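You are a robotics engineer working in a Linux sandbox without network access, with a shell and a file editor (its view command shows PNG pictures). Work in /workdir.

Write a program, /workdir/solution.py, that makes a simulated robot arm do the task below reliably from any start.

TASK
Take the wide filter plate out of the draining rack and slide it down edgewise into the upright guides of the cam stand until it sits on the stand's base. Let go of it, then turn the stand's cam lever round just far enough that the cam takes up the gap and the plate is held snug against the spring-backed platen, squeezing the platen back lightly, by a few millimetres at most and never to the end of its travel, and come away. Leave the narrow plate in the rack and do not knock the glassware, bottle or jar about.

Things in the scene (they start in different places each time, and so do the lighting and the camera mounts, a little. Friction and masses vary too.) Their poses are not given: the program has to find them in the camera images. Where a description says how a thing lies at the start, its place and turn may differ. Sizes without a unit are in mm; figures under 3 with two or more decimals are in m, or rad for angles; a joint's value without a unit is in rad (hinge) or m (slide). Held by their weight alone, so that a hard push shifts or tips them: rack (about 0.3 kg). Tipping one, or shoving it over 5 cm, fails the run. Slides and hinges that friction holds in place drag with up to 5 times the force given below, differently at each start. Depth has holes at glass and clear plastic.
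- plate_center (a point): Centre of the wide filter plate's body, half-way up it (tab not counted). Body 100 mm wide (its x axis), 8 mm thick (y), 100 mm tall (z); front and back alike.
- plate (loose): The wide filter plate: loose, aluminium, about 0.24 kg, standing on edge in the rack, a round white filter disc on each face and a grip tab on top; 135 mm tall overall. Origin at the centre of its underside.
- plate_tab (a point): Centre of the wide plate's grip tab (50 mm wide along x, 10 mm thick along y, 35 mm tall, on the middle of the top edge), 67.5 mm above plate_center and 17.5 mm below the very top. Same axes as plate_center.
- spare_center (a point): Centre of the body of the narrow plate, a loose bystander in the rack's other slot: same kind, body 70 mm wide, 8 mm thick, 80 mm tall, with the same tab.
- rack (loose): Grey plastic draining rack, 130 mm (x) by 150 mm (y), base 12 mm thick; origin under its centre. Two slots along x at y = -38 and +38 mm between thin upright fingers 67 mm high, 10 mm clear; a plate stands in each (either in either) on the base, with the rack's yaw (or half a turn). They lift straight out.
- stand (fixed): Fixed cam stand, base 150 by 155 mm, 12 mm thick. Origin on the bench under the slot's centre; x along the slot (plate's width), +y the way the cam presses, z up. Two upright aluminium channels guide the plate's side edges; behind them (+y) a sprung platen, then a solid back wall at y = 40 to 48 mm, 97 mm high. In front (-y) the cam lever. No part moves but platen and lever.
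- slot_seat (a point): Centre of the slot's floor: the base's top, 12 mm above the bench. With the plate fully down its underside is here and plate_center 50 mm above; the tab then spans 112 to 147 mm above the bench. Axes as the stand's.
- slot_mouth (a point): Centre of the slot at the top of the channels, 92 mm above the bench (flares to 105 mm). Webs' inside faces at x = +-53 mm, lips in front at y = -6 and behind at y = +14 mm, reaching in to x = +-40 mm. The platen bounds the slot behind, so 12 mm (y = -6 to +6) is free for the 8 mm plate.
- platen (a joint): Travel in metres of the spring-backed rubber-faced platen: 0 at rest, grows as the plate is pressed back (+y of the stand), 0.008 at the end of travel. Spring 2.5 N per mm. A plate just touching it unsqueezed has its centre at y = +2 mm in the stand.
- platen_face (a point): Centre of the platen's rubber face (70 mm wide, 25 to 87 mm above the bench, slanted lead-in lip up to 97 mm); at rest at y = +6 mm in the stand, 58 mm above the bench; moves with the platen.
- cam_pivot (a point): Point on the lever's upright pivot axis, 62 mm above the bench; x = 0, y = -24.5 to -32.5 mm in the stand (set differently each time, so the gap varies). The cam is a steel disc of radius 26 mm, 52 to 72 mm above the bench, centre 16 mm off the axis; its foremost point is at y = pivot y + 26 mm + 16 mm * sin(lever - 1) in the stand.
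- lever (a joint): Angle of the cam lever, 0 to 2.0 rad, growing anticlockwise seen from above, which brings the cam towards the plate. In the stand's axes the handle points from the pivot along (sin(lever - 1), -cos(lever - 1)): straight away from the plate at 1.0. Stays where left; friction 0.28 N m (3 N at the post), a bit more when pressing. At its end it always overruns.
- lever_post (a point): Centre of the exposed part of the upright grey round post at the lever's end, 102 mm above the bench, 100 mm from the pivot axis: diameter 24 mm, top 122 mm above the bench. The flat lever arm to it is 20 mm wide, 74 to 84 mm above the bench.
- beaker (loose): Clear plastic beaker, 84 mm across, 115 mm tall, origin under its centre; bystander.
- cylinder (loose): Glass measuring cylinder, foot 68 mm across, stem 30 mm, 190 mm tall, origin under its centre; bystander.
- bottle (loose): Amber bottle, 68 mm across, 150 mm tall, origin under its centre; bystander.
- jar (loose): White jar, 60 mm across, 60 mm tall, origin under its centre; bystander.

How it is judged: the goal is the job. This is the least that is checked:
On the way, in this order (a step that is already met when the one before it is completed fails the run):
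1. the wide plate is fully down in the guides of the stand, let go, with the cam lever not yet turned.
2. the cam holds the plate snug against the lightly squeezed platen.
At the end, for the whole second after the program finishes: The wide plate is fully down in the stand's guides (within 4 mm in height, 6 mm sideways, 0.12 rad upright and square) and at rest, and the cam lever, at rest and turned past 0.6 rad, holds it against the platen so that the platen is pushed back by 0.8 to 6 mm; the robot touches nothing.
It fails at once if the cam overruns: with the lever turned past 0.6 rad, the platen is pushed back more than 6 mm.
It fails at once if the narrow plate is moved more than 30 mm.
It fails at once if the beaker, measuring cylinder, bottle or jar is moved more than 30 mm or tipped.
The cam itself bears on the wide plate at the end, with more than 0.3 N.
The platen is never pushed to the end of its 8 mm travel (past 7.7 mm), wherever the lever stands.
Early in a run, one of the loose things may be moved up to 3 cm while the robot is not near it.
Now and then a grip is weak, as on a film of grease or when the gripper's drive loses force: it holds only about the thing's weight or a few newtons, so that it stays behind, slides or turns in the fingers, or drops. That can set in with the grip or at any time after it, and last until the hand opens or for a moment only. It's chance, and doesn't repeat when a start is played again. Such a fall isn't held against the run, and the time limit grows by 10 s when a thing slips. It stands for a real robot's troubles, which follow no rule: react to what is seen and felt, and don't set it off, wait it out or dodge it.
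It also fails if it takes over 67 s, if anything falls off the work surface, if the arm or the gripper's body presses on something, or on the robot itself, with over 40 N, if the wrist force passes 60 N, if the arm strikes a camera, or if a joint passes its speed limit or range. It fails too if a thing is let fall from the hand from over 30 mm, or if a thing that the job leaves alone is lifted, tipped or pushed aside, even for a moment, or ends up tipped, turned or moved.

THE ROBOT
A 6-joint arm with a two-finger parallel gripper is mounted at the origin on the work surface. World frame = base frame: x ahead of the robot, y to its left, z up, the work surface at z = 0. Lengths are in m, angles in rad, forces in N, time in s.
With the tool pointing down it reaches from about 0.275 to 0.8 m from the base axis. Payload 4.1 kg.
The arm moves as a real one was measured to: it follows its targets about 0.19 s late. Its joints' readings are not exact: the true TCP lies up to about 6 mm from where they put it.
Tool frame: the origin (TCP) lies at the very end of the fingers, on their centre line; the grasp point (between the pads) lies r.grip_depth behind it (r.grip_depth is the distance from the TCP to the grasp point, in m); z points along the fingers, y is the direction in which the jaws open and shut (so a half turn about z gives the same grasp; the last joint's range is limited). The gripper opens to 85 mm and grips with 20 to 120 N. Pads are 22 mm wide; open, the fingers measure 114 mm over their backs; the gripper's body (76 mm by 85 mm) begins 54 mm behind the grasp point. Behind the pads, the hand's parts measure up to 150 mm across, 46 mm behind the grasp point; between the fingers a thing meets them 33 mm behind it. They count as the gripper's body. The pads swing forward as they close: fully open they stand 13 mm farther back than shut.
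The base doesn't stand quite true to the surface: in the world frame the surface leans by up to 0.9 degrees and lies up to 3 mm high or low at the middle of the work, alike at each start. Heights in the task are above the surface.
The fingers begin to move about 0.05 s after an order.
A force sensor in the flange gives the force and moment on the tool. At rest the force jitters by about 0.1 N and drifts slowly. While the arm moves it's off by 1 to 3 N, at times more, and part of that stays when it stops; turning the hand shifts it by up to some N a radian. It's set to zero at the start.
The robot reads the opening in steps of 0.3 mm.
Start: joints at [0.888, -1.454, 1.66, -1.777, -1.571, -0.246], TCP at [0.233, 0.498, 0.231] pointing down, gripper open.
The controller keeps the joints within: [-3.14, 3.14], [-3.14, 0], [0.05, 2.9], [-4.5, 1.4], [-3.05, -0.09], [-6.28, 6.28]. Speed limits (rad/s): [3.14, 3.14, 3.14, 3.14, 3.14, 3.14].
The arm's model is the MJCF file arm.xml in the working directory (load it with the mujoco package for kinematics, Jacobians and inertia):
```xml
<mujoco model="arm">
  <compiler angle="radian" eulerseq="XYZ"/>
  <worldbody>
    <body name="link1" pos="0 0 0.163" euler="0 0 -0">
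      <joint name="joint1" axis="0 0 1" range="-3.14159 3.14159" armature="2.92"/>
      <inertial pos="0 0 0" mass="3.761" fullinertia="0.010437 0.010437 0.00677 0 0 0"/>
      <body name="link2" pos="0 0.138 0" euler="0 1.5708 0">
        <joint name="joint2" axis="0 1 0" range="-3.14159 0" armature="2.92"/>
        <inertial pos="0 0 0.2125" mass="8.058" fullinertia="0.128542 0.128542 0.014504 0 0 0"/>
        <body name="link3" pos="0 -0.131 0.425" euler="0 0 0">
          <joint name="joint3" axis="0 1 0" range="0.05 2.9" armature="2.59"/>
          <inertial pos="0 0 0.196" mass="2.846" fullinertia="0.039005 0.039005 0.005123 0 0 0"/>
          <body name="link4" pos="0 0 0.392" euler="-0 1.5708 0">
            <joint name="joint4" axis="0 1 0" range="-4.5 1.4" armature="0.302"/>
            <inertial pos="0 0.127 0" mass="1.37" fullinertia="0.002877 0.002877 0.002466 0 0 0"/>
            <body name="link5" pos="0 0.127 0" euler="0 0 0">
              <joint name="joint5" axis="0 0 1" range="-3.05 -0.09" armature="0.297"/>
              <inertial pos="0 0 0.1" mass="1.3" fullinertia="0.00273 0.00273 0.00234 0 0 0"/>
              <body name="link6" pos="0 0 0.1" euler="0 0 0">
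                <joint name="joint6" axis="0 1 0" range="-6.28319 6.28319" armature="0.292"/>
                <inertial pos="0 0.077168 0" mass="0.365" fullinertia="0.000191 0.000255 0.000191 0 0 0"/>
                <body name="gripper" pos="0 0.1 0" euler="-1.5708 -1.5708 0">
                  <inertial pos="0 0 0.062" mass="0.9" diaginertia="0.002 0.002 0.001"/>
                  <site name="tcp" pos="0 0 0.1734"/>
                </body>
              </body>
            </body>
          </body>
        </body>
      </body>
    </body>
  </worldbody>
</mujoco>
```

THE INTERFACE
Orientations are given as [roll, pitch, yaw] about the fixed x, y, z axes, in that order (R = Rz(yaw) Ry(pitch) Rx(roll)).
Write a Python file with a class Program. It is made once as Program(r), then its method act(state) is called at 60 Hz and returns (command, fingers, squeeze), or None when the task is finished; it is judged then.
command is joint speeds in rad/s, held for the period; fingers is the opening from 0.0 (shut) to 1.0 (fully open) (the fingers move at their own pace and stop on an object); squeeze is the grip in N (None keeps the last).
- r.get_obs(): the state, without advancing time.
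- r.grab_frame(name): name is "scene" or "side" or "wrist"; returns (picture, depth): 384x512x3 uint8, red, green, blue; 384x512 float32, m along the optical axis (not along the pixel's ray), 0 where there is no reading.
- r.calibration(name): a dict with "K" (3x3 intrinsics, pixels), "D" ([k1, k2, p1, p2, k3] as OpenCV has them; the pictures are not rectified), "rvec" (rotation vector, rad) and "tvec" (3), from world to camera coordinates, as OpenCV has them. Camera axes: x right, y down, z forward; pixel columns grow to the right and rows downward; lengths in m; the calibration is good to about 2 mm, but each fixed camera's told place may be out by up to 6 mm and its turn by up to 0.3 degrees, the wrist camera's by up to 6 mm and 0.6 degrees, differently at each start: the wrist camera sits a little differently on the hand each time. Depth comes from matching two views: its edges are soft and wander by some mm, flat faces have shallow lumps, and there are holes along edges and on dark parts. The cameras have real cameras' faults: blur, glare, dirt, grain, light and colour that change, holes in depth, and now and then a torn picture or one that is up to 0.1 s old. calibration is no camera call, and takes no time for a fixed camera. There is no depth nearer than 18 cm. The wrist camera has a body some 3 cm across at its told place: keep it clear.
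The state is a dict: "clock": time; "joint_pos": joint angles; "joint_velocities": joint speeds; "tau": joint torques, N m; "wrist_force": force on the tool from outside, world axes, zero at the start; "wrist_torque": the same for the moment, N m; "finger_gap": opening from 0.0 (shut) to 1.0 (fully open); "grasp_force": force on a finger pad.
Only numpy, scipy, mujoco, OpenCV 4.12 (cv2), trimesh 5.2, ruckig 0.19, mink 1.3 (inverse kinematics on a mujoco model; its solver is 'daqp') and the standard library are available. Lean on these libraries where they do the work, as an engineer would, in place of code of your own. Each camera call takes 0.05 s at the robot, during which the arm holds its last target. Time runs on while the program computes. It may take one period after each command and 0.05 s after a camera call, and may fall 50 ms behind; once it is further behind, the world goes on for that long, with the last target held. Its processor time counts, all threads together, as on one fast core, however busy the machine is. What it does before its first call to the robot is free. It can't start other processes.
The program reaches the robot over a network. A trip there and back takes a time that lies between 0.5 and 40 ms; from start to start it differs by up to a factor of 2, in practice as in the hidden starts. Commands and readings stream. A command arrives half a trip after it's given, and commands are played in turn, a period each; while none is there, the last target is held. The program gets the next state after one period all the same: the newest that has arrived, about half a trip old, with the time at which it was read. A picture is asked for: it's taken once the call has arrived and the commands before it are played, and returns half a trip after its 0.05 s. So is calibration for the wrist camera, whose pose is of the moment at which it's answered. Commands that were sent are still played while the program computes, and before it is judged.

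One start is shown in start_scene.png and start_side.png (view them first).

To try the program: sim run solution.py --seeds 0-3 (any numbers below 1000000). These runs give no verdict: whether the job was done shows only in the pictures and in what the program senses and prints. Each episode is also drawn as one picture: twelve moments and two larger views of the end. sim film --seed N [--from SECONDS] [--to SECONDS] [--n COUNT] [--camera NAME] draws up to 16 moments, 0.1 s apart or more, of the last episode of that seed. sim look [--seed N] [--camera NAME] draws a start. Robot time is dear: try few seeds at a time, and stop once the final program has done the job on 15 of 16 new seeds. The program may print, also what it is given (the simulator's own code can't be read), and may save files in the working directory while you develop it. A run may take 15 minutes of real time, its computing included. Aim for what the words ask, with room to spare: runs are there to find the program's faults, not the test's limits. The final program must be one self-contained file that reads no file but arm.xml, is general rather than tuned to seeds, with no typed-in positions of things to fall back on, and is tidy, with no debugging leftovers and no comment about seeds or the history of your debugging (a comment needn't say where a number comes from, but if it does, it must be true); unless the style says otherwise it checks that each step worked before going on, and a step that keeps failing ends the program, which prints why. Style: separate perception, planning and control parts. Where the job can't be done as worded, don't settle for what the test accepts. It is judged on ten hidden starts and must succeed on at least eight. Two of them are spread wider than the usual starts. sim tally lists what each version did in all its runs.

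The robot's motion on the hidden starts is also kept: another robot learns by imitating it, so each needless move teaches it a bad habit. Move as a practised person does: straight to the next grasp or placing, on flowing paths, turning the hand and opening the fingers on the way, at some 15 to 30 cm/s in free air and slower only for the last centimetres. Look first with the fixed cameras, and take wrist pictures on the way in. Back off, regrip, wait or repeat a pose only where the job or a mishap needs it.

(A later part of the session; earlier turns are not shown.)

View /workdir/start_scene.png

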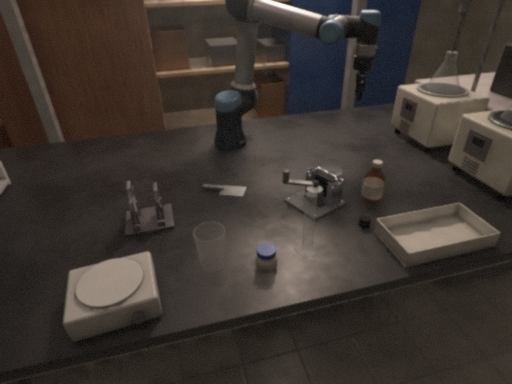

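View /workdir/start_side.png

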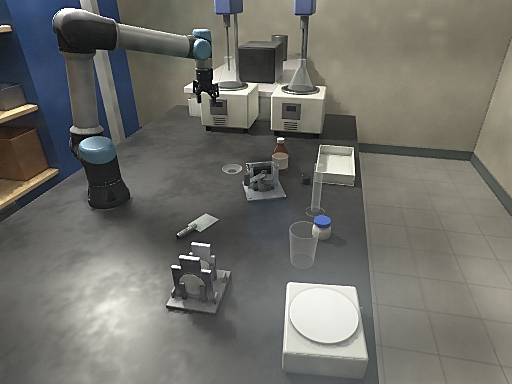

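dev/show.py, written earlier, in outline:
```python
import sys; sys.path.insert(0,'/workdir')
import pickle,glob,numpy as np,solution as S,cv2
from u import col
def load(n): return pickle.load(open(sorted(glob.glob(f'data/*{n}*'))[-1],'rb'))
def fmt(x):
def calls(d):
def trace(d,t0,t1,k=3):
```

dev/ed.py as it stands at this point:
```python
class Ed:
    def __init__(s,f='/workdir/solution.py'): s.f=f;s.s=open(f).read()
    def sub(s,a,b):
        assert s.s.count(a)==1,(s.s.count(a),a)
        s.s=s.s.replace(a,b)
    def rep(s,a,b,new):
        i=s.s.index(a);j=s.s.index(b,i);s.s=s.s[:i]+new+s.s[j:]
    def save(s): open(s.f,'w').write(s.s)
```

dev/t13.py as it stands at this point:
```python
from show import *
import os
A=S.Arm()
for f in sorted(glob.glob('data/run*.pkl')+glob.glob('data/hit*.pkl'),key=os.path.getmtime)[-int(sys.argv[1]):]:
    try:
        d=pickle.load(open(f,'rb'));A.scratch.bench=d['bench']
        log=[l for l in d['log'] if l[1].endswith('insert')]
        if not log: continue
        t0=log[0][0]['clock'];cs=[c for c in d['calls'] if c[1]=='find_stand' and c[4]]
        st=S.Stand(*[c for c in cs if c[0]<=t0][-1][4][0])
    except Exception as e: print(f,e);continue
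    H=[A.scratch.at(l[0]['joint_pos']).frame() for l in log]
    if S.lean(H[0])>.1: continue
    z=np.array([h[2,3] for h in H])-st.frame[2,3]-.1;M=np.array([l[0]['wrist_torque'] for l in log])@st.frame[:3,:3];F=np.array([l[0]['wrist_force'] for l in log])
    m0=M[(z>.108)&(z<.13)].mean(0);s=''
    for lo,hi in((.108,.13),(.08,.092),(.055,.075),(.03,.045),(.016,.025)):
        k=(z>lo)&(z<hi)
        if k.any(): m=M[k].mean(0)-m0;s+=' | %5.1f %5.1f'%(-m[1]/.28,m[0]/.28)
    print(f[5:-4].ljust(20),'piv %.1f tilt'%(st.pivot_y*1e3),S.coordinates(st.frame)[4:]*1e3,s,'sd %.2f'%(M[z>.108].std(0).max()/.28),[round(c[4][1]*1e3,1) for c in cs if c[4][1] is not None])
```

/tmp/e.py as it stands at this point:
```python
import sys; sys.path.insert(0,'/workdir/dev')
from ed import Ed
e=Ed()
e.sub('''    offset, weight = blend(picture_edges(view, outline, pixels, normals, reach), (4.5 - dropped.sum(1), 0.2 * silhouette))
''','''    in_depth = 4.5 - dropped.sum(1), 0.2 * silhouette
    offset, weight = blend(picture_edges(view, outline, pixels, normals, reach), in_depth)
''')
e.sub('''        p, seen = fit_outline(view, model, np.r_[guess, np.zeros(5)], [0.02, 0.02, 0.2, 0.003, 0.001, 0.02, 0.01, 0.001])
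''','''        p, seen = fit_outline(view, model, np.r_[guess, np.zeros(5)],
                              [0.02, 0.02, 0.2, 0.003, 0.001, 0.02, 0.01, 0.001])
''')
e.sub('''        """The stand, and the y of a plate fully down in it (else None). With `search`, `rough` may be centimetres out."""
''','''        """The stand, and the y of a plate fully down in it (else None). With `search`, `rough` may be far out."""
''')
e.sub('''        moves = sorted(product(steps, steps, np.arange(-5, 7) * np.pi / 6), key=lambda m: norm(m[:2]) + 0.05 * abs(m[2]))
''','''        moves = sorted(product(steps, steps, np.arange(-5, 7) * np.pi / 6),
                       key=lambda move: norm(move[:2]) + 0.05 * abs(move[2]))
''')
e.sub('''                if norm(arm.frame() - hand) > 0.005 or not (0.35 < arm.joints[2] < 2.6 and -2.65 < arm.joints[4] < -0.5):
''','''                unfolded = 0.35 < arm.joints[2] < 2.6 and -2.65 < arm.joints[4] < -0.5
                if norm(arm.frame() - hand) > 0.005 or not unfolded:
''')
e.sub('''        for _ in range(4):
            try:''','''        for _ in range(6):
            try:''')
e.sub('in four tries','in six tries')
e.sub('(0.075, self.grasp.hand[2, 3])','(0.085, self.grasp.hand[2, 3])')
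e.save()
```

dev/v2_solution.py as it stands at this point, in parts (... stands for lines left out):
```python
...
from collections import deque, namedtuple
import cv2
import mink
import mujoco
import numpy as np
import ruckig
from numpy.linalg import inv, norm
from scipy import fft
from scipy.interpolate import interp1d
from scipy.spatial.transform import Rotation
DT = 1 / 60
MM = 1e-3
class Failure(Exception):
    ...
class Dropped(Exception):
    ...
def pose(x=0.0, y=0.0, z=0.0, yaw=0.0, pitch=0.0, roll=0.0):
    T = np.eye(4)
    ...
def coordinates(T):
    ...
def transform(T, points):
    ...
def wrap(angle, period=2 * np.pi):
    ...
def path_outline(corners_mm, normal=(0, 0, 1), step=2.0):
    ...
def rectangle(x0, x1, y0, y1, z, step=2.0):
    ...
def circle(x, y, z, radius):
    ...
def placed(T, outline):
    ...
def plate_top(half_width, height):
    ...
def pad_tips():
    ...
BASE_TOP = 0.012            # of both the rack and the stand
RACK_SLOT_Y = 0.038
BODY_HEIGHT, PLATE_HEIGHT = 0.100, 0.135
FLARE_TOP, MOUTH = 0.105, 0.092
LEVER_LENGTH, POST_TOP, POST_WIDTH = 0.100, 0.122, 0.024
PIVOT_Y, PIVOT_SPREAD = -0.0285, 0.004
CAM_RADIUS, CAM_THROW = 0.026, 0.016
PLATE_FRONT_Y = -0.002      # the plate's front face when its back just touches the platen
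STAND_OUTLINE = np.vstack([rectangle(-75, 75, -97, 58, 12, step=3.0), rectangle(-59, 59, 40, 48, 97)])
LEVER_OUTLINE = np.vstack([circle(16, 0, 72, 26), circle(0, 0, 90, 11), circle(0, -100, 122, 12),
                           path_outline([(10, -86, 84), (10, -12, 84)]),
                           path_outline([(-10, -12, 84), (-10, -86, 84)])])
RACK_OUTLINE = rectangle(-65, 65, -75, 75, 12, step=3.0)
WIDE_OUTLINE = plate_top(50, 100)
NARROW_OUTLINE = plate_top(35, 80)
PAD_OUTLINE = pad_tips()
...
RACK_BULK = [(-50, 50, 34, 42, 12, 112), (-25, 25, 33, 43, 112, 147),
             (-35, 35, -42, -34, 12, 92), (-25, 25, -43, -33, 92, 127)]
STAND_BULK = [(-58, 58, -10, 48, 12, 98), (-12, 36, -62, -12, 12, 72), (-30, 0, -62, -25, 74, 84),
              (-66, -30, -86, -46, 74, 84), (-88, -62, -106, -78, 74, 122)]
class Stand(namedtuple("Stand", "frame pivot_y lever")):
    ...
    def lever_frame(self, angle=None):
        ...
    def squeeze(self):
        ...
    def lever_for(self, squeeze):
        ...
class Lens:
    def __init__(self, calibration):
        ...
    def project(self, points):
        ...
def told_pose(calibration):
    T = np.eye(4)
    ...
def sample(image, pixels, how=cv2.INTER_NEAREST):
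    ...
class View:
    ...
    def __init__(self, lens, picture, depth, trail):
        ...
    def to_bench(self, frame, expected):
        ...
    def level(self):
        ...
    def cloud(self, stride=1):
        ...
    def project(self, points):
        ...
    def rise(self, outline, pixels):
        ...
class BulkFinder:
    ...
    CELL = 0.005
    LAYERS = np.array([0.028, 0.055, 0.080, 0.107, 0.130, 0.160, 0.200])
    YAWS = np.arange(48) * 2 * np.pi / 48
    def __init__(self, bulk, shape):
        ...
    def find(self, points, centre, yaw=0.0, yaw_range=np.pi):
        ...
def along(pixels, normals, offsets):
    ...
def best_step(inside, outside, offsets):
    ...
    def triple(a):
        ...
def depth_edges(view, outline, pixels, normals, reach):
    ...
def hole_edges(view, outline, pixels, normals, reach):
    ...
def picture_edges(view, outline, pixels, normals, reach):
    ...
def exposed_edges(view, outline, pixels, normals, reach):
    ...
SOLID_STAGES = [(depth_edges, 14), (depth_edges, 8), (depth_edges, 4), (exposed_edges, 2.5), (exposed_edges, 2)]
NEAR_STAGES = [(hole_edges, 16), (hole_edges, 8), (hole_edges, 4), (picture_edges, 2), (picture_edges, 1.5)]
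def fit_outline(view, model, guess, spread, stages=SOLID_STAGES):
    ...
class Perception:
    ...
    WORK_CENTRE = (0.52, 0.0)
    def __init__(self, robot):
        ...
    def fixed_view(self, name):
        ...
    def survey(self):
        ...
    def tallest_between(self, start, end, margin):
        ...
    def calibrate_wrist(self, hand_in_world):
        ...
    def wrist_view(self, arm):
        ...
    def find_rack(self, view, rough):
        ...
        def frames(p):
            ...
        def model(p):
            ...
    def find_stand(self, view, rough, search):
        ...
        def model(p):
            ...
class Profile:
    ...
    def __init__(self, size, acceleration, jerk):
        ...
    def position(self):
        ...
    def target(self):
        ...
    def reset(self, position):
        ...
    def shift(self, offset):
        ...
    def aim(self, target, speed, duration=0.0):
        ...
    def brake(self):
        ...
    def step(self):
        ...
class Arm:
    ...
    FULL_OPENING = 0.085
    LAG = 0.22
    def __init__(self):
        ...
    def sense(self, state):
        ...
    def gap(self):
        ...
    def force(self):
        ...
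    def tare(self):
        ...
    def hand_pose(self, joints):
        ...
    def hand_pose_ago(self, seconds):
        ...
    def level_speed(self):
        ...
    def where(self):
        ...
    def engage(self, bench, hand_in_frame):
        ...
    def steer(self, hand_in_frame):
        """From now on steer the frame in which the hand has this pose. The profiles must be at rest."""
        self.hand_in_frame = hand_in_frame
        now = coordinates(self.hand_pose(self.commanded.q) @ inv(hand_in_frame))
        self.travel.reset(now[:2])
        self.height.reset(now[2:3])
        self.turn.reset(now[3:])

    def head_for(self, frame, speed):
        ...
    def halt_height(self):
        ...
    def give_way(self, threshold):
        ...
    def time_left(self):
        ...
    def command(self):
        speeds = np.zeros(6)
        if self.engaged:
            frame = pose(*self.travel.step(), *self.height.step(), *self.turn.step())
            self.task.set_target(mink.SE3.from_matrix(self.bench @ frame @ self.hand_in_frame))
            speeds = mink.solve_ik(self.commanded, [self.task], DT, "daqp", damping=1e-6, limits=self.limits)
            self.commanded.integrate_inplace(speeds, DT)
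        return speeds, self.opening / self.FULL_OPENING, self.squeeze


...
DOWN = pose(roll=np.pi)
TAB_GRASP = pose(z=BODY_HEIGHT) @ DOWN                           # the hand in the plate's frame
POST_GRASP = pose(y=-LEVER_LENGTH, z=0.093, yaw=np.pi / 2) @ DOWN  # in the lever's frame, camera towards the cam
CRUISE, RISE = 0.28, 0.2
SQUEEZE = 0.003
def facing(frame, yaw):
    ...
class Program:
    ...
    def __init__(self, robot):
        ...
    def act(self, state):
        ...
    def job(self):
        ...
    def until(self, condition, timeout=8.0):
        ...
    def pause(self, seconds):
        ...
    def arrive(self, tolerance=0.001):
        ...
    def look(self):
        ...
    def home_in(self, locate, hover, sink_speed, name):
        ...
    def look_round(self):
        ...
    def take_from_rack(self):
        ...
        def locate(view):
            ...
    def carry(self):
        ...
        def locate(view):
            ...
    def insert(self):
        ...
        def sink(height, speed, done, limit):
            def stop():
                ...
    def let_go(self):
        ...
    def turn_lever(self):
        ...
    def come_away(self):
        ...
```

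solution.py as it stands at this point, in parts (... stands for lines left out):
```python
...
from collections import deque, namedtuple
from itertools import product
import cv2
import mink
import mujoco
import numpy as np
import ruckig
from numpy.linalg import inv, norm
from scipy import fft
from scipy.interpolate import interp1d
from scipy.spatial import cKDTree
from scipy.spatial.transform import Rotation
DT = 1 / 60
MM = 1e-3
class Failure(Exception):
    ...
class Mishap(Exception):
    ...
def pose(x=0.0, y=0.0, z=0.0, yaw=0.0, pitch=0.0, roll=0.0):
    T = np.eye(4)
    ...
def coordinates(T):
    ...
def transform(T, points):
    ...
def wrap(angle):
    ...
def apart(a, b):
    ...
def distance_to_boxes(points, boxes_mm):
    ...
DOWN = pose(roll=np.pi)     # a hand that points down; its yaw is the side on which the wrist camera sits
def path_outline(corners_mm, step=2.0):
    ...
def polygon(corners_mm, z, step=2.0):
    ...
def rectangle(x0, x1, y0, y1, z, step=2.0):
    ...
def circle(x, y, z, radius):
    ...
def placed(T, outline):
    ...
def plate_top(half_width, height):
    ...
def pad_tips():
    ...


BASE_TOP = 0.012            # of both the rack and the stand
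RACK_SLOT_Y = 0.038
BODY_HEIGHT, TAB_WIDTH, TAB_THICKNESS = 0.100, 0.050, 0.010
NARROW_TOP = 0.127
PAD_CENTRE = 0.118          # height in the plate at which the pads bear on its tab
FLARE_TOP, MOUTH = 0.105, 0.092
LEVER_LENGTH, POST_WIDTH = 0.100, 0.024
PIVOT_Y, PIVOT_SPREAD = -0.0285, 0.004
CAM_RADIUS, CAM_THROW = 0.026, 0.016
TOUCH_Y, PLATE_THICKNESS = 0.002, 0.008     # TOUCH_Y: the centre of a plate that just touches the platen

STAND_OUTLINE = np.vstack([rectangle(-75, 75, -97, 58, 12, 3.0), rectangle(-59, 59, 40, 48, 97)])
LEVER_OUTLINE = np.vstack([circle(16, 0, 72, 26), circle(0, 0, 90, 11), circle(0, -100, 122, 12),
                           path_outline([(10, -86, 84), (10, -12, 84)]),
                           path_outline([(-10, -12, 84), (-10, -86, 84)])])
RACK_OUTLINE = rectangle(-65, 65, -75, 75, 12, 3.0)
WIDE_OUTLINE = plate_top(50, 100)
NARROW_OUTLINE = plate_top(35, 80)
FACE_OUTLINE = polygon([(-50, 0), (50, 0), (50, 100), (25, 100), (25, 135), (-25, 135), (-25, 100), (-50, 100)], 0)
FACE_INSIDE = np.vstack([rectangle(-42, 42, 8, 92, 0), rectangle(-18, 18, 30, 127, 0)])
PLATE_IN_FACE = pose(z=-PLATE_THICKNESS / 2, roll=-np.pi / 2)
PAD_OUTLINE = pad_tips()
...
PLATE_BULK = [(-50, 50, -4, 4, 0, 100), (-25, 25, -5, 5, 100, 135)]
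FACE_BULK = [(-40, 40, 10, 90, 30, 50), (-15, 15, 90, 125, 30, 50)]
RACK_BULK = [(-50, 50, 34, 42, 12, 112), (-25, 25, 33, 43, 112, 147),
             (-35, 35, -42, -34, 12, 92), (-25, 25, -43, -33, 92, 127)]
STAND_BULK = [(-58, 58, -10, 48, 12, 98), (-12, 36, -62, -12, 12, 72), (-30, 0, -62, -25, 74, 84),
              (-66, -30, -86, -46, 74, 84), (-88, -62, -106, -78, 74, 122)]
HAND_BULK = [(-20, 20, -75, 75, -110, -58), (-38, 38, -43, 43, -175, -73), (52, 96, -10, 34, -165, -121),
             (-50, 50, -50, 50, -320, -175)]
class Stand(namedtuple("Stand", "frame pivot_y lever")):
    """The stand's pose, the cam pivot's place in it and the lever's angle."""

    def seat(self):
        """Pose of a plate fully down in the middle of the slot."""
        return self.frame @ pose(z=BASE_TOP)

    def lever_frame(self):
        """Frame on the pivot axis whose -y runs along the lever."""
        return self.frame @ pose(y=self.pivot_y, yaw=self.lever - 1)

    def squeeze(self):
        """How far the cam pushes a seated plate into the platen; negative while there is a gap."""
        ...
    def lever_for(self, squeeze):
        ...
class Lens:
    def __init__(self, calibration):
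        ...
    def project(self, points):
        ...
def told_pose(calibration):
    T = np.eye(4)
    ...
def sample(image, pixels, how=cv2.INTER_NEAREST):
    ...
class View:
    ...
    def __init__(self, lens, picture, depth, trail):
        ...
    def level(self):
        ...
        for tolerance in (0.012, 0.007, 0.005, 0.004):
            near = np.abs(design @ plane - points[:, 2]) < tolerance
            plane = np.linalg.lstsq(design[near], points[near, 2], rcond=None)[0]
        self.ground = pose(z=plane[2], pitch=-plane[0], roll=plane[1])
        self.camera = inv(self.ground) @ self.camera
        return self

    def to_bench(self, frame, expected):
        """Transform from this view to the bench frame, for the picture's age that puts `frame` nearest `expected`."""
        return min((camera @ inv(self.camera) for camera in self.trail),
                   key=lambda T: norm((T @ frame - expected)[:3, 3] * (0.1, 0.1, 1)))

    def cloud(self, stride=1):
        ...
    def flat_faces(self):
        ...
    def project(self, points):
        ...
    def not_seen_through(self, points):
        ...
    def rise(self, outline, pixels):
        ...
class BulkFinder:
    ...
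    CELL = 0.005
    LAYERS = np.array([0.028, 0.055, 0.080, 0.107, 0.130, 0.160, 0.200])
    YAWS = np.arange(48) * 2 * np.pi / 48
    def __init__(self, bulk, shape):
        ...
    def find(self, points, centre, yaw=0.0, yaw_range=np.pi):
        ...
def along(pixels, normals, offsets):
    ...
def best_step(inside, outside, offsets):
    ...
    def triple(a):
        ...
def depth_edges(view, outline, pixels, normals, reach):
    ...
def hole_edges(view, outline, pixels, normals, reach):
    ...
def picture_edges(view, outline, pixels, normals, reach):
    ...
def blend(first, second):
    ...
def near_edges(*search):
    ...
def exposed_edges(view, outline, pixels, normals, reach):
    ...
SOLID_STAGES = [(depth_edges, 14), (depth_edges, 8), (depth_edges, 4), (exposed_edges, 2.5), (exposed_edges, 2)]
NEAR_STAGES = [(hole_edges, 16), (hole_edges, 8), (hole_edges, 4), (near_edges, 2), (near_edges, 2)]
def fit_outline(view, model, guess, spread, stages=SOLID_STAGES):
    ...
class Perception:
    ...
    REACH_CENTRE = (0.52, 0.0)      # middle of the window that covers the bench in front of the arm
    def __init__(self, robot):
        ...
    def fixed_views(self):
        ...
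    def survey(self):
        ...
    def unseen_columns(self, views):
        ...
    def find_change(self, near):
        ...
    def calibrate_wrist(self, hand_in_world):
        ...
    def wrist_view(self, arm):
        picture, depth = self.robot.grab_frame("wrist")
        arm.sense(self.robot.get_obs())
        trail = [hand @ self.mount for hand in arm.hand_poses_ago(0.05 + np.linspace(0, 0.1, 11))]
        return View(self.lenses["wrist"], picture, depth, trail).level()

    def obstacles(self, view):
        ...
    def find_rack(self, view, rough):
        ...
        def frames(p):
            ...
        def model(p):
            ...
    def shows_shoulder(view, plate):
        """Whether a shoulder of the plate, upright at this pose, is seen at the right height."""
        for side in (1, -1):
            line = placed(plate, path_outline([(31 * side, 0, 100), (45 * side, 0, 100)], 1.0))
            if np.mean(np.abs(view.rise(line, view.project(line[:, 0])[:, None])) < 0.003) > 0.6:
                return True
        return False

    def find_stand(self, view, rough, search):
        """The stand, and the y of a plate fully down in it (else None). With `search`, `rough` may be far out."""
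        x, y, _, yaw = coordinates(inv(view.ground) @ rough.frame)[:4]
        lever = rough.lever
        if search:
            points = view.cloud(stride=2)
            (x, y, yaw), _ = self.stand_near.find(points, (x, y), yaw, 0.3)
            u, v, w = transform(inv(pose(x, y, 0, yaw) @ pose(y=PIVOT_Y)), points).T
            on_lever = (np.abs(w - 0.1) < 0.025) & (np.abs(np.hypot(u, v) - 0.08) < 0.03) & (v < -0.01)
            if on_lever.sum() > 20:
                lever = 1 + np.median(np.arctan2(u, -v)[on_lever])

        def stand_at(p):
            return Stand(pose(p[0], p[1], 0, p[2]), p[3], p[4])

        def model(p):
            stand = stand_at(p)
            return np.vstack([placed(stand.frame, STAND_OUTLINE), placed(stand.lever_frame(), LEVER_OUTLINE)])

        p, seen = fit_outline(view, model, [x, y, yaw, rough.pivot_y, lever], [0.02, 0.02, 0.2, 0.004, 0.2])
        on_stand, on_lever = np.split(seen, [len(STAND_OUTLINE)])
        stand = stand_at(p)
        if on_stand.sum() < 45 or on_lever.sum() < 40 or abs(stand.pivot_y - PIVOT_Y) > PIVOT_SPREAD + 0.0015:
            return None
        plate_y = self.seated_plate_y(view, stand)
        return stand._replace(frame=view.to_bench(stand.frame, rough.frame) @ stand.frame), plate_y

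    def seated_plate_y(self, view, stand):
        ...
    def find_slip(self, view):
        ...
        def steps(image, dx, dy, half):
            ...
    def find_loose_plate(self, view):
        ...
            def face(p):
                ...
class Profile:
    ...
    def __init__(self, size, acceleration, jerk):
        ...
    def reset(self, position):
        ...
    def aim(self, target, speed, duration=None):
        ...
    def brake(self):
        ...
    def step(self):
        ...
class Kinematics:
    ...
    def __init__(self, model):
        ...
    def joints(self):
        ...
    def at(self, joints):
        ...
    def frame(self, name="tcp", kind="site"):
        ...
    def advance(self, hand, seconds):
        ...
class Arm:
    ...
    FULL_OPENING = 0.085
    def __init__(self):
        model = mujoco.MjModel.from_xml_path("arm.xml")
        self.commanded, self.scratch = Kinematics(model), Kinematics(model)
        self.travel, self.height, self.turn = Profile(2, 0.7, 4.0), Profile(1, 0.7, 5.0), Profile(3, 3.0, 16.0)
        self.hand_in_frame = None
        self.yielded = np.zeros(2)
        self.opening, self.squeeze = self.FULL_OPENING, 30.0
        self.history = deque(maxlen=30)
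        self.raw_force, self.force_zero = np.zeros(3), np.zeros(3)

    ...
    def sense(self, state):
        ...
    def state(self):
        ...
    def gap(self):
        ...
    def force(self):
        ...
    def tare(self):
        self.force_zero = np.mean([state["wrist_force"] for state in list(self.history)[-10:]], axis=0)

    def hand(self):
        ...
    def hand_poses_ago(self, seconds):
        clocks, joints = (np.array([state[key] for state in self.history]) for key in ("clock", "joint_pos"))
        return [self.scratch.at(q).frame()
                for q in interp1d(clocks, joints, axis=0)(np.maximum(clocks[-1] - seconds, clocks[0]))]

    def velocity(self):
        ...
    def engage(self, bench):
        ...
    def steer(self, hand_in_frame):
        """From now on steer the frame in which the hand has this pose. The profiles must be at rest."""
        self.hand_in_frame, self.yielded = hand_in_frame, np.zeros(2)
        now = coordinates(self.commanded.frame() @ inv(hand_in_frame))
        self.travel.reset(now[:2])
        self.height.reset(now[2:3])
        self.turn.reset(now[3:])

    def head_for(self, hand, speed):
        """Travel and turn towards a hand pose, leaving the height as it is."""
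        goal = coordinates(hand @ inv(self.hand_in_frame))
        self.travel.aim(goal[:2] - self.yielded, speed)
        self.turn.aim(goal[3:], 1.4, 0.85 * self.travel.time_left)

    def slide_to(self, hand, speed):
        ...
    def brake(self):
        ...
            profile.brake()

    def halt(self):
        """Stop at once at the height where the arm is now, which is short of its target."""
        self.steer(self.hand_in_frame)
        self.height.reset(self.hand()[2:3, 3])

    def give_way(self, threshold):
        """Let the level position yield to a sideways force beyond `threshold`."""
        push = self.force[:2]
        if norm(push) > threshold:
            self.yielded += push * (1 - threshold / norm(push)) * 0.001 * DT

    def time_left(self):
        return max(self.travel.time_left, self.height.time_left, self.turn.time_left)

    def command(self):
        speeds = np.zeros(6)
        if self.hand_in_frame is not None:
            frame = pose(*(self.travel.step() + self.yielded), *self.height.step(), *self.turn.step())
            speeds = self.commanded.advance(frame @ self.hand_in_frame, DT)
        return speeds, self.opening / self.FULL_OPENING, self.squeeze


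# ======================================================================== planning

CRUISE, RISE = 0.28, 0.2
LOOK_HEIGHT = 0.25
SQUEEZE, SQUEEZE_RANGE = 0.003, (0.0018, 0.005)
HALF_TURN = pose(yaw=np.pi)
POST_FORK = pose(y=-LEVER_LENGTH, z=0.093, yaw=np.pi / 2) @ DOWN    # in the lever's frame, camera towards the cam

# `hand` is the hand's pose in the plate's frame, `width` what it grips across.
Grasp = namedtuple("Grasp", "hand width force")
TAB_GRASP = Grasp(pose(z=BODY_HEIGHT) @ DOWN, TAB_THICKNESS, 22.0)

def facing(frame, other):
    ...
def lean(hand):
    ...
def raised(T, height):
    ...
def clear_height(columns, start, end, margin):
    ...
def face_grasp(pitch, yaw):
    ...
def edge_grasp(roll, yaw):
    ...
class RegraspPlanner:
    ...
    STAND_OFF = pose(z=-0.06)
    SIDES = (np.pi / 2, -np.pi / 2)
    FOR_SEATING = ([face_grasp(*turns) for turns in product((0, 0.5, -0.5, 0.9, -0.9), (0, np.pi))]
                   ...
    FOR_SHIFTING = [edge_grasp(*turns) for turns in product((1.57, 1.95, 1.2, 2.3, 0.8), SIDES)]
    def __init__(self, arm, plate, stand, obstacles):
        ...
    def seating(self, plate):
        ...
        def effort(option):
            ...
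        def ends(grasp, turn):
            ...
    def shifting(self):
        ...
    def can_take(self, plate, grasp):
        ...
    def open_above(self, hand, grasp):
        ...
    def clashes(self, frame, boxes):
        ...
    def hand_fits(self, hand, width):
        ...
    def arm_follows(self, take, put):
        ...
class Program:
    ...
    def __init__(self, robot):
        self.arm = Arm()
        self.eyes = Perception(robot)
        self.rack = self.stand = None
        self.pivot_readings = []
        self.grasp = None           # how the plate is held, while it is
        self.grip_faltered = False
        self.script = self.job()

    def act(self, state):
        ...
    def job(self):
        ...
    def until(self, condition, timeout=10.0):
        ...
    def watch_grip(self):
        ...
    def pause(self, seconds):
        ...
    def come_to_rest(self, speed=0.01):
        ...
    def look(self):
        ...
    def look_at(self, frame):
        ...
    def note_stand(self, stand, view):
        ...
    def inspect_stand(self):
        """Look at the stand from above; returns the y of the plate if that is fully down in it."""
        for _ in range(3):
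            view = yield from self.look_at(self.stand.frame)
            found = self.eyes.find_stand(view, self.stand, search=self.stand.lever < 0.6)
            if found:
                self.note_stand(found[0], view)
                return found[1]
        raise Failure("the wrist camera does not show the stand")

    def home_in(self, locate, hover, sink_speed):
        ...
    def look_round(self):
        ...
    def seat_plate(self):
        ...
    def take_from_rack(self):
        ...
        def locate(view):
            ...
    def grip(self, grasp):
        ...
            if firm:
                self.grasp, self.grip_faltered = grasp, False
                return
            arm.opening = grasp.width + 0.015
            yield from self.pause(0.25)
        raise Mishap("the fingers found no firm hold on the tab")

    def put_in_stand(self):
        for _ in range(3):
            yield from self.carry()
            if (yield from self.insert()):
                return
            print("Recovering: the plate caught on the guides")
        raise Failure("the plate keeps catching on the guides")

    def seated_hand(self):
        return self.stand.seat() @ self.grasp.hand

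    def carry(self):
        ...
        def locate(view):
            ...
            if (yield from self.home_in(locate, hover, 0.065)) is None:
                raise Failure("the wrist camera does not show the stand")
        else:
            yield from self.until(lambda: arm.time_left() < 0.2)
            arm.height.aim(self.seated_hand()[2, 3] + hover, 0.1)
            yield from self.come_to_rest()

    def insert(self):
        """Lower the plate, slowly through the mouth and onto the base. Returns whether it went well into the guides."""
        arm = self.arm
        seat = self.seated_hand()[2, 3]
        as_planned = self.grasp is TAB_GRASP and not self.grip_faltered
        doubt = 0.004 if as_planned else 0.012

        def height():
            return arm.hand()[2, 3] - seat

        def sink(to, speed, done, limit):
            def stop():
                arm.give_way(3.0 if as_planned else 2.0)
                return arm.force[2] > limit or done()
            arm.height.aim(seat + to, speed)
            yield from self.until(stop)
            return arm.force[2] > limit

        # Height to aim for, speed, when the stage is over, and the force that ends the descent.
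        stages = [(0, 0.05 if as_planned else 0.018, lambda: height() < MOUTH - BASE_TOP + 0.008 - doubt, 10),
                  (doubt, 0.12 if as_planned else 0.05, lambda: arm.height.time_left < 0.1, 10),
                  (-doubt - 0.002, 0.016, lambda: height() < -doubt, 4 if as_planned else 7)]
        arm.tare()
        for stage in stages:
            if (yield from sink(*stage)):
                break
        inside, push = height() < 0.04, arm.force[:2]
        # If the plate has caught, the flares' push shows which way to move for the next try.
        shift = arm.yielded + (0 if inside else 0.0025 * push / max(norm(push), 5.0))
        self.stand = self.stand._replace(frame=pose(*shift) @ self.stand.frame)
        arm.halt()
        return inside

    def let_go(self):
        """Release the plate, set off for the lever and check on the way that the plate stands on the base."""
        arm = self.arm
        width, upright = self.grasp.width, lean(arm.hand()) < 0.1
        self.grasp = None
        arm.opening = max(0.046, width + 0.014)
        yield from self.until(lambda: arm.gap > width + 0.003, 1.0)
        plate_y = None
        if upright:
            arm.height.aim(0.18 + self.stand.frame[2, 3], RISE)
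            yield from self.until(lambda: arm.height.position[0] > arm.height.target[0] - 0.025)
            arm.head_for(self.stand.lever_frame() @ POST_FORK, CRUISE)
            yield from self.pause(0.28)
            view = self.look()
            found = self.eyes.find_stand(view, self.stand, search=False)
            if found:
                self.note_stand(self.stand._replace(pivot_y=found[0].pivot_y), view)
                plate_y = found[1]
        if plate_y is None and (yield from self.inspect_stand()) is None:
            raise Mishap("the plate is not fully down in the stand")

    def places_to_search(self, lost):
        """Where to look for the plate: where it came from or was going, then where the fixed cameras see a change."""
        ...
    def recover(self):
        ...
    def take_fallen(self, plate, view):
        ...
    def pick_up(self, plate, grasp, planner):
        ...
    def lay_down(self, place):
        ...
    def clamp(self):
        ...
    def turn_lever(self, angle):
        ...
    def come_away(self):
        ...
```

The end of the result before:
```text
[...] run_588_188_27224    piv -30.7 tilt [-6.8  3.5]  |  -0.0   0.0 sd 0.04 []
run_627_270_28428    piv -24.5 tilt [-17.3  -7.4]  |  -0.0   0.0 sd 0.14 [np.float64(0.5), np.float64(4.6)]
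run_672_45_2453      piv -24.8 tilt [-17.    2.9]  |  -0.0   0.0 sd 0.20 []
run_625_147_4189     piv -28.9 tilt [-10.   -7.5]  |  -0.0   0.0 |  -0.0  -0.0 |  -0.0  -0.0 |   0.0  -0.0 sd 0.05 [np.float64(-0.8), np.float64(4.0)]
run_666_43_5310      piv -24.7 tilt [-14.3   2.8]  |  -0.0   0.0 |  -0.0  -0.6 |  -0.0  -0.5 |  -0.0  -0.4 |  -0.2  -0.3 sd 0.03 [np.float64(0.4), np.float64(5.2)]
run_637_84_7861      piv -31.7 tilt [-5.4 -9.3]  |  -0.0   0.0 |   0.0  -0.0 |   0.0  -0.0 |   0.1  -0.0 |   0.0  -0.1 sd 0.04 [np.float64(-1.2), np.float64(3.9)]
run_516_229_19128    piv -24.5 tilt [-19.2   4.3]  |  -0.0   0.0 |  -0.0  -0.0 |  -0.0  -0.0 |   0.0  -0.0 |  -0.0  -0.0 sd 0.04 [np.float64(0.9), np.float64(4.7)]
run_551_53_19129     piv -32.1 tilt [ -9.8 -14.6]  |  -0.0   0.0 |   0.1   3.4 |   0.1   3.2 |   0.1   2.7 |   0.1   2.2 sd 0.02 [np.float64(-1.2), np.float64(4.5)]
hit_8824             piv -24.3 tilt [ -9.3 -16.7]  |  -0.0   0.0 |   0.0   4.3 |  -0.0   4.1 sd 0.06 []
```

```bash
cd /workdir && ls -tr data | grep -v part | tr '\n' ' '; python dev/t13.py 200 2>&1 | cut -c1-190
```

```text
cap0_910.pkl cap1_912.pkl cap2_2017.pkl cap3_2015.pkl cap4_2016.pkl cap5_2018.pkl cap6_3969.pkl cap7_3975.pkl cap8_3972.pkl cap9_3978.pkl ex_0.655_0.090.pkl run_671_44_11565.pkl run_512_11_11569.pkl run_475_187_11570.pkl run_655_90_11567.pkl run_497_264_13946.pkl run_678_19_13835.pkl run_710_29_14058.pkl run_690_134_14061.pkl run_539_132_21830.pkl run_585_193_21829.pkl run_587_131_24359.pkl run_562_175_25960.pkl run_588_188_27224.pkl run_627_270_28428.pkl run_637_83_29811.pkl run_660_234_29809.pkl run_584_273_29808.pkl run_672_45_2453.pkl run_625_147_4189.pkl run_666_43_5310.pkl run_519_42_6487.pkl run_637_84_7861.pkl run_538_142_9107.pkl run_555_167_9106.pkl run_487_249_9105.pkl run_555_168_13114.pkl run_485_250_13111.pkl run_536_140_13113.pkl run_483_252_16965.pkl run_536_140_16966.pkl run_516_229_19128.pkl run_551_53_19129.pkl hit_8824.pkl run_539_132_21830    piv -24.9 tilt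 [-14.1 -13. ]  |  -0.0   0.0 |   0.0   0.0 |   0.0  -0.0 |   0.0   0.0 |   0.0   0.0 sd 0.08 [np.float64(-1.1), np.float64(4.6)]
run_585_193_21829    piv -28.8 tilt [-7.1 -8.6]  |  -0.0   0.0 |   0.0   0.5 |   0.0   0.6 |   0.0   0.5 |  -0.0   0.3 sd 0.03 [np.float64(-1.1), np.float64(4.6)]
run_587_131_24359    piv -30.6 tilt [-10.2  -1.4]  |  -0.0   0.0 |   0.0   0.0 |  -0.0  -0.0 |  -0.0  -0.0 |  -0.0  -0.0 sd 0.03 [np.float64(0.5), np.float64(4.4)]
run_588_188_27224    piv -30.7 tilt [-6.8  3.5]  |  -0.0   0.0 sd 0.04 []
run_627_270_28428    piv -24.5 tilt [-17.3  -7.4]  |  -0.0   0.0 sd 0.14 [np.float64(0.5), np.float64(4.6)]
run_672_45_2453      piv -24.8 tilt [-17.    2.9]  |  -0.0   0.0 sd 0.20 []
run_625_147_4189     piv -28.9 tilt [-10.   -7.5]  |  -0.0   0.0 |  -0.0  -0.0 |  -0.0  -0.0 |   0.0  -0.0 sd 0.05 [np.float64(-0.8), np.float64(4.0)]
run_666_43_5310      piv -24.7 tilt [-14.3   2.8]  |  -0.0   0.0 |  -0.0  -0.6 |  -0.0  -0.5 |  -0.0  -0.4 |  -0.2  -0.3 sd 0.03 [np.float64(0.4), np.float64(5.2)]
run_637_84_7861      piv -31.7 tilt [-5.4 -9.3]  |  -0.0   0.0 |   0.0  -0.0 |   0.0  -0.0 |   0.1  -0.0 |   0.0  -0.1 sd 0.04 [np.float64(-1.2), np.float64(3.9)]
run_516_229_19128    piv -24.5 tilt [-19.2   4.3]  |  -0.0   0.0 |  -0.0  -0.0 |  -0.0  -0.0 |   0.0  -0.0 |  -0.0  -0.0 sd 0.04 [np.float64(0.9), np.float64(4.7)]
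run_551_53_19129     piv -32.1 tilt [ -9.8 -14.6]  |  -0.0   0.0 |   0.1   3.4 |   0.1   3.2 |   0.1   2.7 |   0.1   2.2 sd 0.02 [np.float64(-1.2), np.float64(4.5)]
hit_8824             piv -24.3 tilt [ -9.3 -16.7]  |  -0.0   0.0 |   0.0   4.3 |  -0.0   4.1 sd 0.06 []
```

```bash
cd /workdir && cat > dev/t14.py <<'E'
from show import *
import os
from scipy.spatial.transform import Rotation as R
A=S.Arm();E=S.Perception.__new__(S.Perception)
for f in sorted(glob.glob('data/run*.pkl')+glob.glob('data/hit*.pkl'),key=os.path.getmtime):
    try:
        d=pickle.load(open(f,'rb'));L=S.Lens(d['cal']['wrist']);mount=d['mount'];A.scratch.bench=d['bench']
        cs=[c for c in d['calls'] if c[1] in('find_stand','find_rack') and c[4]]
        rows=[];rhs=[];xy=''
        for c in cs:
            trail=c[2][0][2];fr=d['frames'][c[2][0][1]][1];v=S.View(L,*fr,trail).level()
            hand=trail[3]@S.inv(mount)@S.DOWN
            if S.lean(hand@S.DOWN)>.1: continue
            t=R.from_matrix(v.ground[:3,:3]).as_rotvec()[:2]
            rows.append(np.c_[np.eye(2),hand[:2,:2]]);rhs.append(t)
            if c[1]=='find_stand' and c[4][1] is not None and c[4][0][2]<.5:
                st=S.Stand(*c[4][0]);T=S.inv(v.ground)@st.frame;T=S.pose(T[0,3],T[1,3],0,S.coordinates(T)[3])
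                st=E.find_stand(v,st,False)[0];T=S.inv(v.to_bench(T,st.frame))@st.frame;seat=T@S.pose(z=.012)
                p,seen=S.fit_outline(v,lambda p:S.placed(seat@S.pose(p[0],p[1],0,p[2]),S.WIDE_OUTLINE),[0,0,0],[.004,.006,.03],S.SOLID_STAGES[1:]);xy='plate %s %d'%(p*1e3,seen.sum())
        fr=[x for x in d['frames'] if x[0]=='wrist'][0];hand=A.scratch.at(fr[2]['joint_pos']).frame();v=S.View(L,*fr[1],[hand@mount]).level()
        t0=R.from_matrix(v.ground[:3,:3]).as_rotvec()[:2];h0=(hand@S.DOWN)[:2,:2]
        M=np.vstack(rows);b=np.concatenate(rhs);x=np.linalg.lstsq(M,b,rcond=None)[0];sv=np.linalg.svd(M)[1]
        print(f[5:-4].ljust(20),'bench',S.coordinates(d['bench'])[[5,4]]*1e3,'world',x[:2]*1e3,'mount',x[2:]*1e3,'res %.1f'%((M@x-b).std()*1e3),'sv %.1f'%sv[-1],'start',t0*1e3,'yaw %.1f'%S.coordinates(hand@S.DOWN)[3],'start-mount',(t0-h0@x[2:])*1e3,xy)
    except Exception as e: print(f,repr(e))
E
python dev/t14.py
```

```text
data/run_671_44_11565.pkl ValueError('The truth value of an array with more than one element is ambiguous. Use a.any() or a.all()')
data/run_512_11_11569.pkl ValueError('The truth value of an array with more than one element is ambiguous. Use a.any() or a.all()')
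data/run_475_187_11570.pkl ValueError('The truth value of an array with more than one element is ambiguous. Use a.any() or a.all()')
data/run_655_90_11567.pkl ValueError('The truth value of an array with more than one element is ambiguous. Use a.any() or a.all()')
data/run_497_264_13946.pkl ValueError('The truth value of an array with more than one element is ambiguous. Use a.any() or a.all()')
data/run_678_19_13835.pkl ValueError('The truth value of an array with more than one element is ambiguous. Use a.any() or a.all()')
data/run_710_29_14058.pkl ValueError('The truth value of an array with more than one element is ambiguous. Use a.any() or a.all()')
data/run_690_134_14061.pkl ValueError('The truth value of an array with more than one element is ambiguous. Use a.any() or a.all()')
run_539_132_21830    bench [ 0.4 15.4] world [-9.5 -8.3] mount [-3.4 -8.5] res 1.5 sv 1.2 start [  5.8 -14.4] yaw 1.1 start-mount [-0.5 -7.7] plate [ 1.5 -1.1  0.9] 103
run_585_193_21829    bench [-7.1 14.1] world [-0.2 -5.6] mount [-9.1 -0.6] res 2.8 sv 1.3 start [  4.8 -12.9] yaw 1.1 start-mount [ 8.2 -4.4] plate [ 0.8 -1.1  3.4] 92
run_587_131_24359    bench [-1.4 14.7] world [-7.5 -6.4] mount [ 1.7 -0.9] res 2.2 sv 1.2 start [ 5.  -4.6] yaw 1.1 start-mount [ 3.5 -5.8] plate [0.5 0.5 7.6] 131
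run_562_175_25960    bench [-3.9 16. ] world [-5.5 -9.8] mount [-10.2   0.8] res 2.7 sv 0.9 start [  0.1 -17.7] yaw 1.1 start-mount [ 5.1 -8.8] plate [-2.5 -0.6 -1.6] 179
run_588_188_27224    bench [-6.2 12.4] world [-16.5 -27.4] mount [20.4 19.6] res 0.4 sv 0.2 start [ 8.4 -2.1] yaw 1.1 start-mount [ 17.5 -28.9] 
run_627_270_28428    bench [-4.2 15.2] world [ -3.3 -12. ] mount [-4.9 -4.2] res 2.1 sv 0.9 start [  8.8 -16.9] yaw 1.1 start-mount [  7.  -10.8] plate [-1.   0.5 -4.3] 163
run_637_83_29811     bench [-3. 13.] world [-13.7 -14.7] mount [5.  8.7] res 0.4 sv 0.3 start [ 0.5 -9.3] yaw 1.1 start-mount [  6.3 -17.5] 
run_660_234_29809    bench [-2.4 13.8] world [2.9 8.2] mount [ -8.9 -17.4] res 0.6 sv 0.3 start [ 7.5 -5.5] yaw 1.1 start-mount [-4.6  9.9] 
run_584_273_29808    bench [-2.2 14.6] world [-2.8 -6.2] mount [-0.9 11.7] res 4.1 sv 1.1 start [-3.  -1.6] yaw 1.1 start-mount [ 8.  -5.8] plate [ -1.7  -0.2 -29.4] 169
run_672_45_2453      bench [-0.8 19.6] world [-2.3 -6.8] mount [ 3.9 -7.6] res 1.1 sv 0.3 start [ 4.  -5.8] yaw 1.1 start-mount [-4.5 -6.2] 
run_625_147_4189     bench [-5.6 13.2] world [-3.  -5.9] mount [-7.1 -1. ] res 3.2 sv 1.1 start [  5.6 -12. ] yaw 1.1 start-mount [ 7.7 -5.2] plate [ 1.4 -0.8 -3.4] 80
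run_666_43_5310      bench [-1.2 19. ] world [ -8.  -12.8] mount [8.  2.1] res 1.7 sv 1.1 start [ 4.4 -5.2] yaw 1.1 start-mount [  2.9 -13.4] plate [-0.6  0.4  4.1] 123
run_519_42_6487      bench [-1. 13.] world [-10.1  -6.8] mount [-0.5 -0.7] res 1.4 sv 1.0 start [ 2.3 -8. ] yaw 1.1 start-mount [ 1.9 -7.2] plate [ 2.7 -0.9 -6.3] 154
run_637_84_7861      bench [-3. 13.] world [-7.1 -7.8] mount [-3.1  3.5] res 1.6 sv 1.2 start [ 0.5 -9.3] yaw 1.1 start-mount [ 5. -8.] plate [ 1.4 -1.2  2.8] 89
run_538_142_9107     bench [-6.1 12.5] world [2.1 3. ] mount [-1.5 -4.7] res 0.2 sv 0.4 start [ 3.7 -1.5] yaw 1.1 start-mount [0.1 1.9] 
run_555_167_9106     bench [-2.7 14.4] world [-14.3 -19. ] mount [2.7 8.6] res 0.4 sv 0.3 start [  2.7 -14.9] yaw 1.1 start-mount [  9.4 -21. ] 
run_487_249_9105     bench [-3.9 14.7] world [17.6 27. ] mount [ -9.  -47.5] res 0.5 sv 0.1 start [ 11.5 -12. ] yaw 1.1 start-mount [-27.7  16.2] 
run_555_168_13114    bench [-2.2 14.1] world [-14.9 -19. ] mount [2.7 9. ] res 0.4 sv 0.3 start [  2.3 -14.7] yaw 1.1 start-mount [  9.3 -20.9] 
run_485_250_13111    bench [-3.8 15.2] world [11.  14.5] mount [ -9.2 -33.3] res 0.2 sv 0.2 start [ 11.4 -12.4] yaw 1.1 start-mount [-14.9  10. ] 
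run_536_140_13113    bench [-6.1 12.5] world [-2.5 -4.4] mount [0.9 3.9] res 2.3 sv 1.4 start [ 3.7 -1.5] yaw 1.1 start-mount [ 6.8 -3.9] plate [1.  0.5 4.3] 163
run_483_252_16965    bench [-3.8 15.2] world [-2.9 -6.9] mount [-3.2 -8.7] res 3.2 sv 1.1 start [ 11.4 -12.4] yaw 1.1 start-mount [ 4.8 -5.8] plate [1.4 1.5 7.2] 148
run_536_140_16966    bench [-6.1 12.5] world [-3.2 -2.5] mount [1.4 6. ] res 4.7 sv 1.4 start [ 3.7 -1.5] yaw 1.1 start-mount [ 8.5 -5.3] plate [ 0.   2.1 25.4] 172
run_516_229_19128    bench [-6.6 16.3] world [ -0.5 -10.4] mount [ 4.9 -7.1] res 3.3 sv 0.9 start [17.8 -7.8] yaw 1.1 start-mount [ 9.3 -9.2] plate [0.9 0.9 3.1] 111
run_551_53_19129     bench [-4.5 16.4] world [-6.1 -9.7] mount [-8.3  1.8] res 1.6 sv 1.1 start [  1.4 -17.9] yaw 1.1 start-mount [  6.6 -11.2] plate [ 1.  -1.2 -0.1] 92
hit_8824             bench [-4.4 14.1] world [6.  4.7] mount [-22.9 -14.4] res 0.5 sv 0.2 start [  3.3 -18. ] yaw 1.1 start-mount [-0.1  8.8]
```

```bash
cd /workdir && cat > /tmp/e.py <<'E'
import sys; sys.path.insert(0,'/workdir/dev')
from ed import Ed
e=Ed()
e.sub('''FLARE_TOP, MOUTH = 0.105, 0.092
''','''FLARE_TOP, MOUTH, LIP_Y = 0.105, 0.092, -0.006
PEDESTAL_REACH = 0.020      # from the pivot towards the slot, of the block that carries the cam
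''')
e.sub('''    def lever_frame(self):''','''    def entry(self):
        """The seat, 3 mm clear of the front lips and of the cam's pedestal, which may jut out beyond them."""
        return self.seat() @ pose(y=max(LIP_Y, self.pivot_y + PEDESTAL_REACH) + PLATE_THICKNESS / 2 + 0.003)

    def lever_frame(self):''')
e.sub('''    def to_bench(self, frame, expected):''','''    def retrace(self, trail):
        """Take over better poses of the camera."""
        self.trail, self.ground = trail, trail[0] @ inv(self.camera)
        return self

    def to_bench(self, frame, expected):''')
e.sub('''        picture, depth = self.robot.grab_frame("wrist")
        arm.sense(self.robot.get_obs())
        trail = [hand @ self.mount for hand in arm.hand_poses_ago(0.05 + np.linspace(0, 0.1, 11))]
        return View(self.lenses["wrist"], picture, depth, trail).level()
''','''        """Take a wrist picture. The fingers hardly show the camera's roll, so that is set from the bench's lean."""
        picture, depth = self.robot.grab_frame("wrist")
        arm.sense(self.robot.get_obs())
        hands = arm.hand_poses_ago(0.05 + np.linspace(0, 0.1, 11))
        view = View(self.lenses["wrist"], picture, depth, hands @ self.mount).level()
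        self.mount = pose(roll=hands[0, :3, 0] @ np.cross(view.ground[:3, 2], (0, 0, 1))) @ self.mount
        return view.retrace(hands @ self.mount)
''')
e.sub('''        return [self.scratch.at(q).frame()
                for q in interp1d(clocks, joints, axis=0)(np.maximum(clocks[-1] - seconds, clocks[0]))]
''','''        then = interp1d(clocks, joints, axis=0)(np.maximum(clocks[-1] - seconds, clocks[0]))
        return np.array([self.scratch.at(q).frame() for q in then])
''')
e.sub('PIVOT_SPREAD + 0.0015','PIVOT_SPREAD + 0.003')
e.sub('''        self.yielded = np.zeros(2)
''','')
e.sub('''        self.raw_force, self.force_zero = np.zeros(3), np.zeros(3)
''','''        self.raw_force, self.force_zero, self.torque_zero = np.zeros((3, 3))
''')
e.sub('''        self.force_zero = np.mean([state["wrist_force"] for state in list(self.history)[-10:]], axis=0)
''','''        self.force_zero, self.torque_zero = (np.mean([state[key] for state in list(self.history)[-10:]], axis=0)
                                             for key in ("wrist_force", "wrist_torque"))

    def side_push(self, point):
        """Level force at a point well below the flange, from its moment, which reads steadier than the force."""
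        x, y, z = point - self.scratch.at(self.state["joint_pos"]).frame("gripper", "body")[:3, 3]
        moment = self.state["wrist_torque"] - self.torque_zero
        return np.array([x * self.force[2] + moment[1], y * self.force[2] - moment[0]]) / z
''')
e.sub('''        self.hand_in_frame, self.yielded = hand_in_frame, np.zeros(2)
''','''        self.hand_in_frame = hand_in_frame
''')
e.sub('goal[:2] - self.yielded','goal[:2]')
e.rep('    def give_way(self, threshold):','    def time_left(self):','')
e.sub('*(self.travel.step() + self.yielded)','*self.travel.step()')
e.sub('''        self.grip_faltered = False
        self.script''','''        self.grip_faltered = False
        self.correction = np.zeros(2)   # to the plate's place in the slot, from what the guides were felt to do
        self.script''')
e.sub('''    def put_in_stand(self):
''','''    def put_in_stand(self):
        self.correction = np.zeros(2)
''')
e.sub('''        return self.stand.seat() @ self.grasp.hand

    def carry''','''        return self.stand.entry() @ pose(*self.correction) @ self.grasp.hand

    def carry''')
e.rep('''        def sink(to, speed, done, limit):''','''    def let_go(self):''','''        def sink(to, speed, done, limit):
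            def stop():
                push = arm.side_push((arm.hand() @ inv(self.grasp.hand))[:3, 3]) @ self.stand.frame[:2, :2]
                if height() > 0.02 and self.ease_off(push):
                    arm.height.aim(seat + to, min(speed, 0.04))
                return done() or blocked(limit + min(norm(push), 3.0))
            arm.height.aim(seat + to, speed)
            yield from self.until(stop)
            return blocked(limit)

        def blocked(limit):
            return arm.force[2] > limit

        # Height to aim for, speed, when the stage is over, and the force that ends the descent.
        stages = [(0, 0.05 if as_planned else 0.018, lambda: height() < MOUTH - BASE_TOP + 0.008 - doubt, 9),
                  (doubt, 0.12 if as_planned else 0.04, lambda: arm.height.time_left < 0.1, 9),
                  (-doubt - 0.002, 0.016, lambda: height() < -doubt, 4 if as_planned else 6)]
        arm.tare()
        for stage in stages:
            if (yield from sink(*stage)):
                break
        arm.halt()
        if 0.025 < height() < 0.05:
            self.correction[1] += 0.002     # it has landed on the cam's pedestal
        return height() < 0.025

    def ease_off(self, push):
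        """Move clear of a guide that pushes on the plate (in the stand's axes); returns whether one does.

        The sprung platen may push harder, and is only eased.
        """
        hand = self.arm.hand()
        pushed = np.abs(push) > np.where(push > 0, (1.2, 1.2), (1.2, 3.0)) + 1.5 * lean(hand)
        if pushed.any():
            behind = (hand - self.seated_hand())[:2, 3] @ self.stand.frame[:2, :2]
            room = np.where(push > 0, (0.002, 0.003), (-0.002, 0))
            self.correction += pushed * (behind + push / GRIP_STIFFNESS + room)
            self.arm.head_for(self.seated_hand(), 0.03)
        return pushed.any()

''')
e.sub('''HALF_TURN = pose''','''GRIP_STIFFNESS = 3500.0     # N/m, sideways at the lower edge of the held plate
HALF_TURN = pose''')
e.save()
E
python /tmp/e.py && grep -n "yielded\|give_way" solution.py; grep -n "def insert" -A62 solution.py
```

```text
1142:    def insert(self):
1143-        """Lower the plate, slowly through the mouth and onto the base. Returns whether it went well into the guides."""
1144-        arm = self.arm
1145-        seat = self.seated_hand()[2, 3]
1146-        as_planned = self.grasp is TAB_GRASP and not self.grip_faltered
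1147-        doubt = 0.004 if as_planned else 0.012
1148-
1149-        def height():
1150-            return arm.hand()[2, 3] - seat
1151-
1152-        def sink(to, speed, done, limit):
1153-            def stop():
1154-                push = arm.side_push((arm.hand() @ inv(self.grasp.hand))[:3, 3]) @ self.stand.frame[:2, :2]
1155-                if height() > 0.02 and self.ease_off(push):
1156-                    arm.height.aim(seat + to, min(speed, 0.04))
1157-                return done() or blocked(limit + min(norm(push), 3.0))
1158-            arm.height.aim(seat + to, speed)
1159-            yield from self.until(stop)
1160-            return blocked(limit)
1161-
1162-        def blocked(limit):
1163-            return arm.force[2] > limit
1164-
1165-        # Height to aim for, speed, when the stage is over, and the force that ends the descent.
1166-        stages = [(0, 0.05 if as_planned else 0.018, lambda: height() < MOUTH - BASE_TOP + 0.008 - doubt, 9),
1167-                  (doubt, 0.12 if as_planned else 0.04, lambda: arm.height.time_left < 0.1, 9),
1168-                  (-doubt - 0.002, 0.016, lambda: height() < -doubt, 4 if as_planned else 6)]
1169-        arm.tare()
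1170-        for stage in stages:
1171-            if (yield from sink(*stage)):
1172-                break
1173-        arm.halt()
1174-        if 0.025 < height() < 0.05:
1175-            self.correction[1] += 0.002     # it has landed on the cam's pedestal
1176-        return height() < 0.025
1177-
1178-    def ease_off(self, push):
1179-        """Move clear of a guide that pushes on the plate (in the stand's axes); returns whether one does.
1180-
1181-        The sprung platen may push harder, and is only eased.
1182-        """
1183-        hand = self.arm.hand()
1184-        pushed = np.abs(push) > np.where(push > 0, (1.2, 1.2), (1.2, 3.0)) + 1.5 * lean(hand)
1185-        if pushed.any():
1186-            behind = (hand - self.seated_hand())[:2, 3] @ self.stand.frame[:2, :2]
1187-            room = np.where(push > 0, (0.002, 0.003), (-0.002, 0))
1188-            self.correction += pushed * (behind + push / GRIP_STIFFNESS + room)
1189-            self.arm.head_for(self.seated_hand(), 0.03)
1190-        return pushed.any()
1191-
1192-    def let_go(self):
1193-        """Release the plate, set off for the lever and check on the way that the plate stands on the base."""
1194-        arm = self.arm
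1195-        width, upright = self.grasp.width, lean(arm.hand()) < 0.1
1196-        self.grasp = None
1197-        arm.opening = max(0.046, width + 0.014)
1198-        yield from self.until(lambda: arm.gap > width + 0.003, 1.0)
1199-        plate_y = None
1200-        if upright:
1201-            arm.height.aim(0.18 + self.stand.frame[2, 3], RISE)
1202-            yield from self.until(lambda: arm.height.position[0] > arm.height.target[0] - 0.025)
1203-            arm.head_for(self.stand.lever_frame() @ POST_FORK, CRUISE)
1204-            yield from self.pause(0.28)
```

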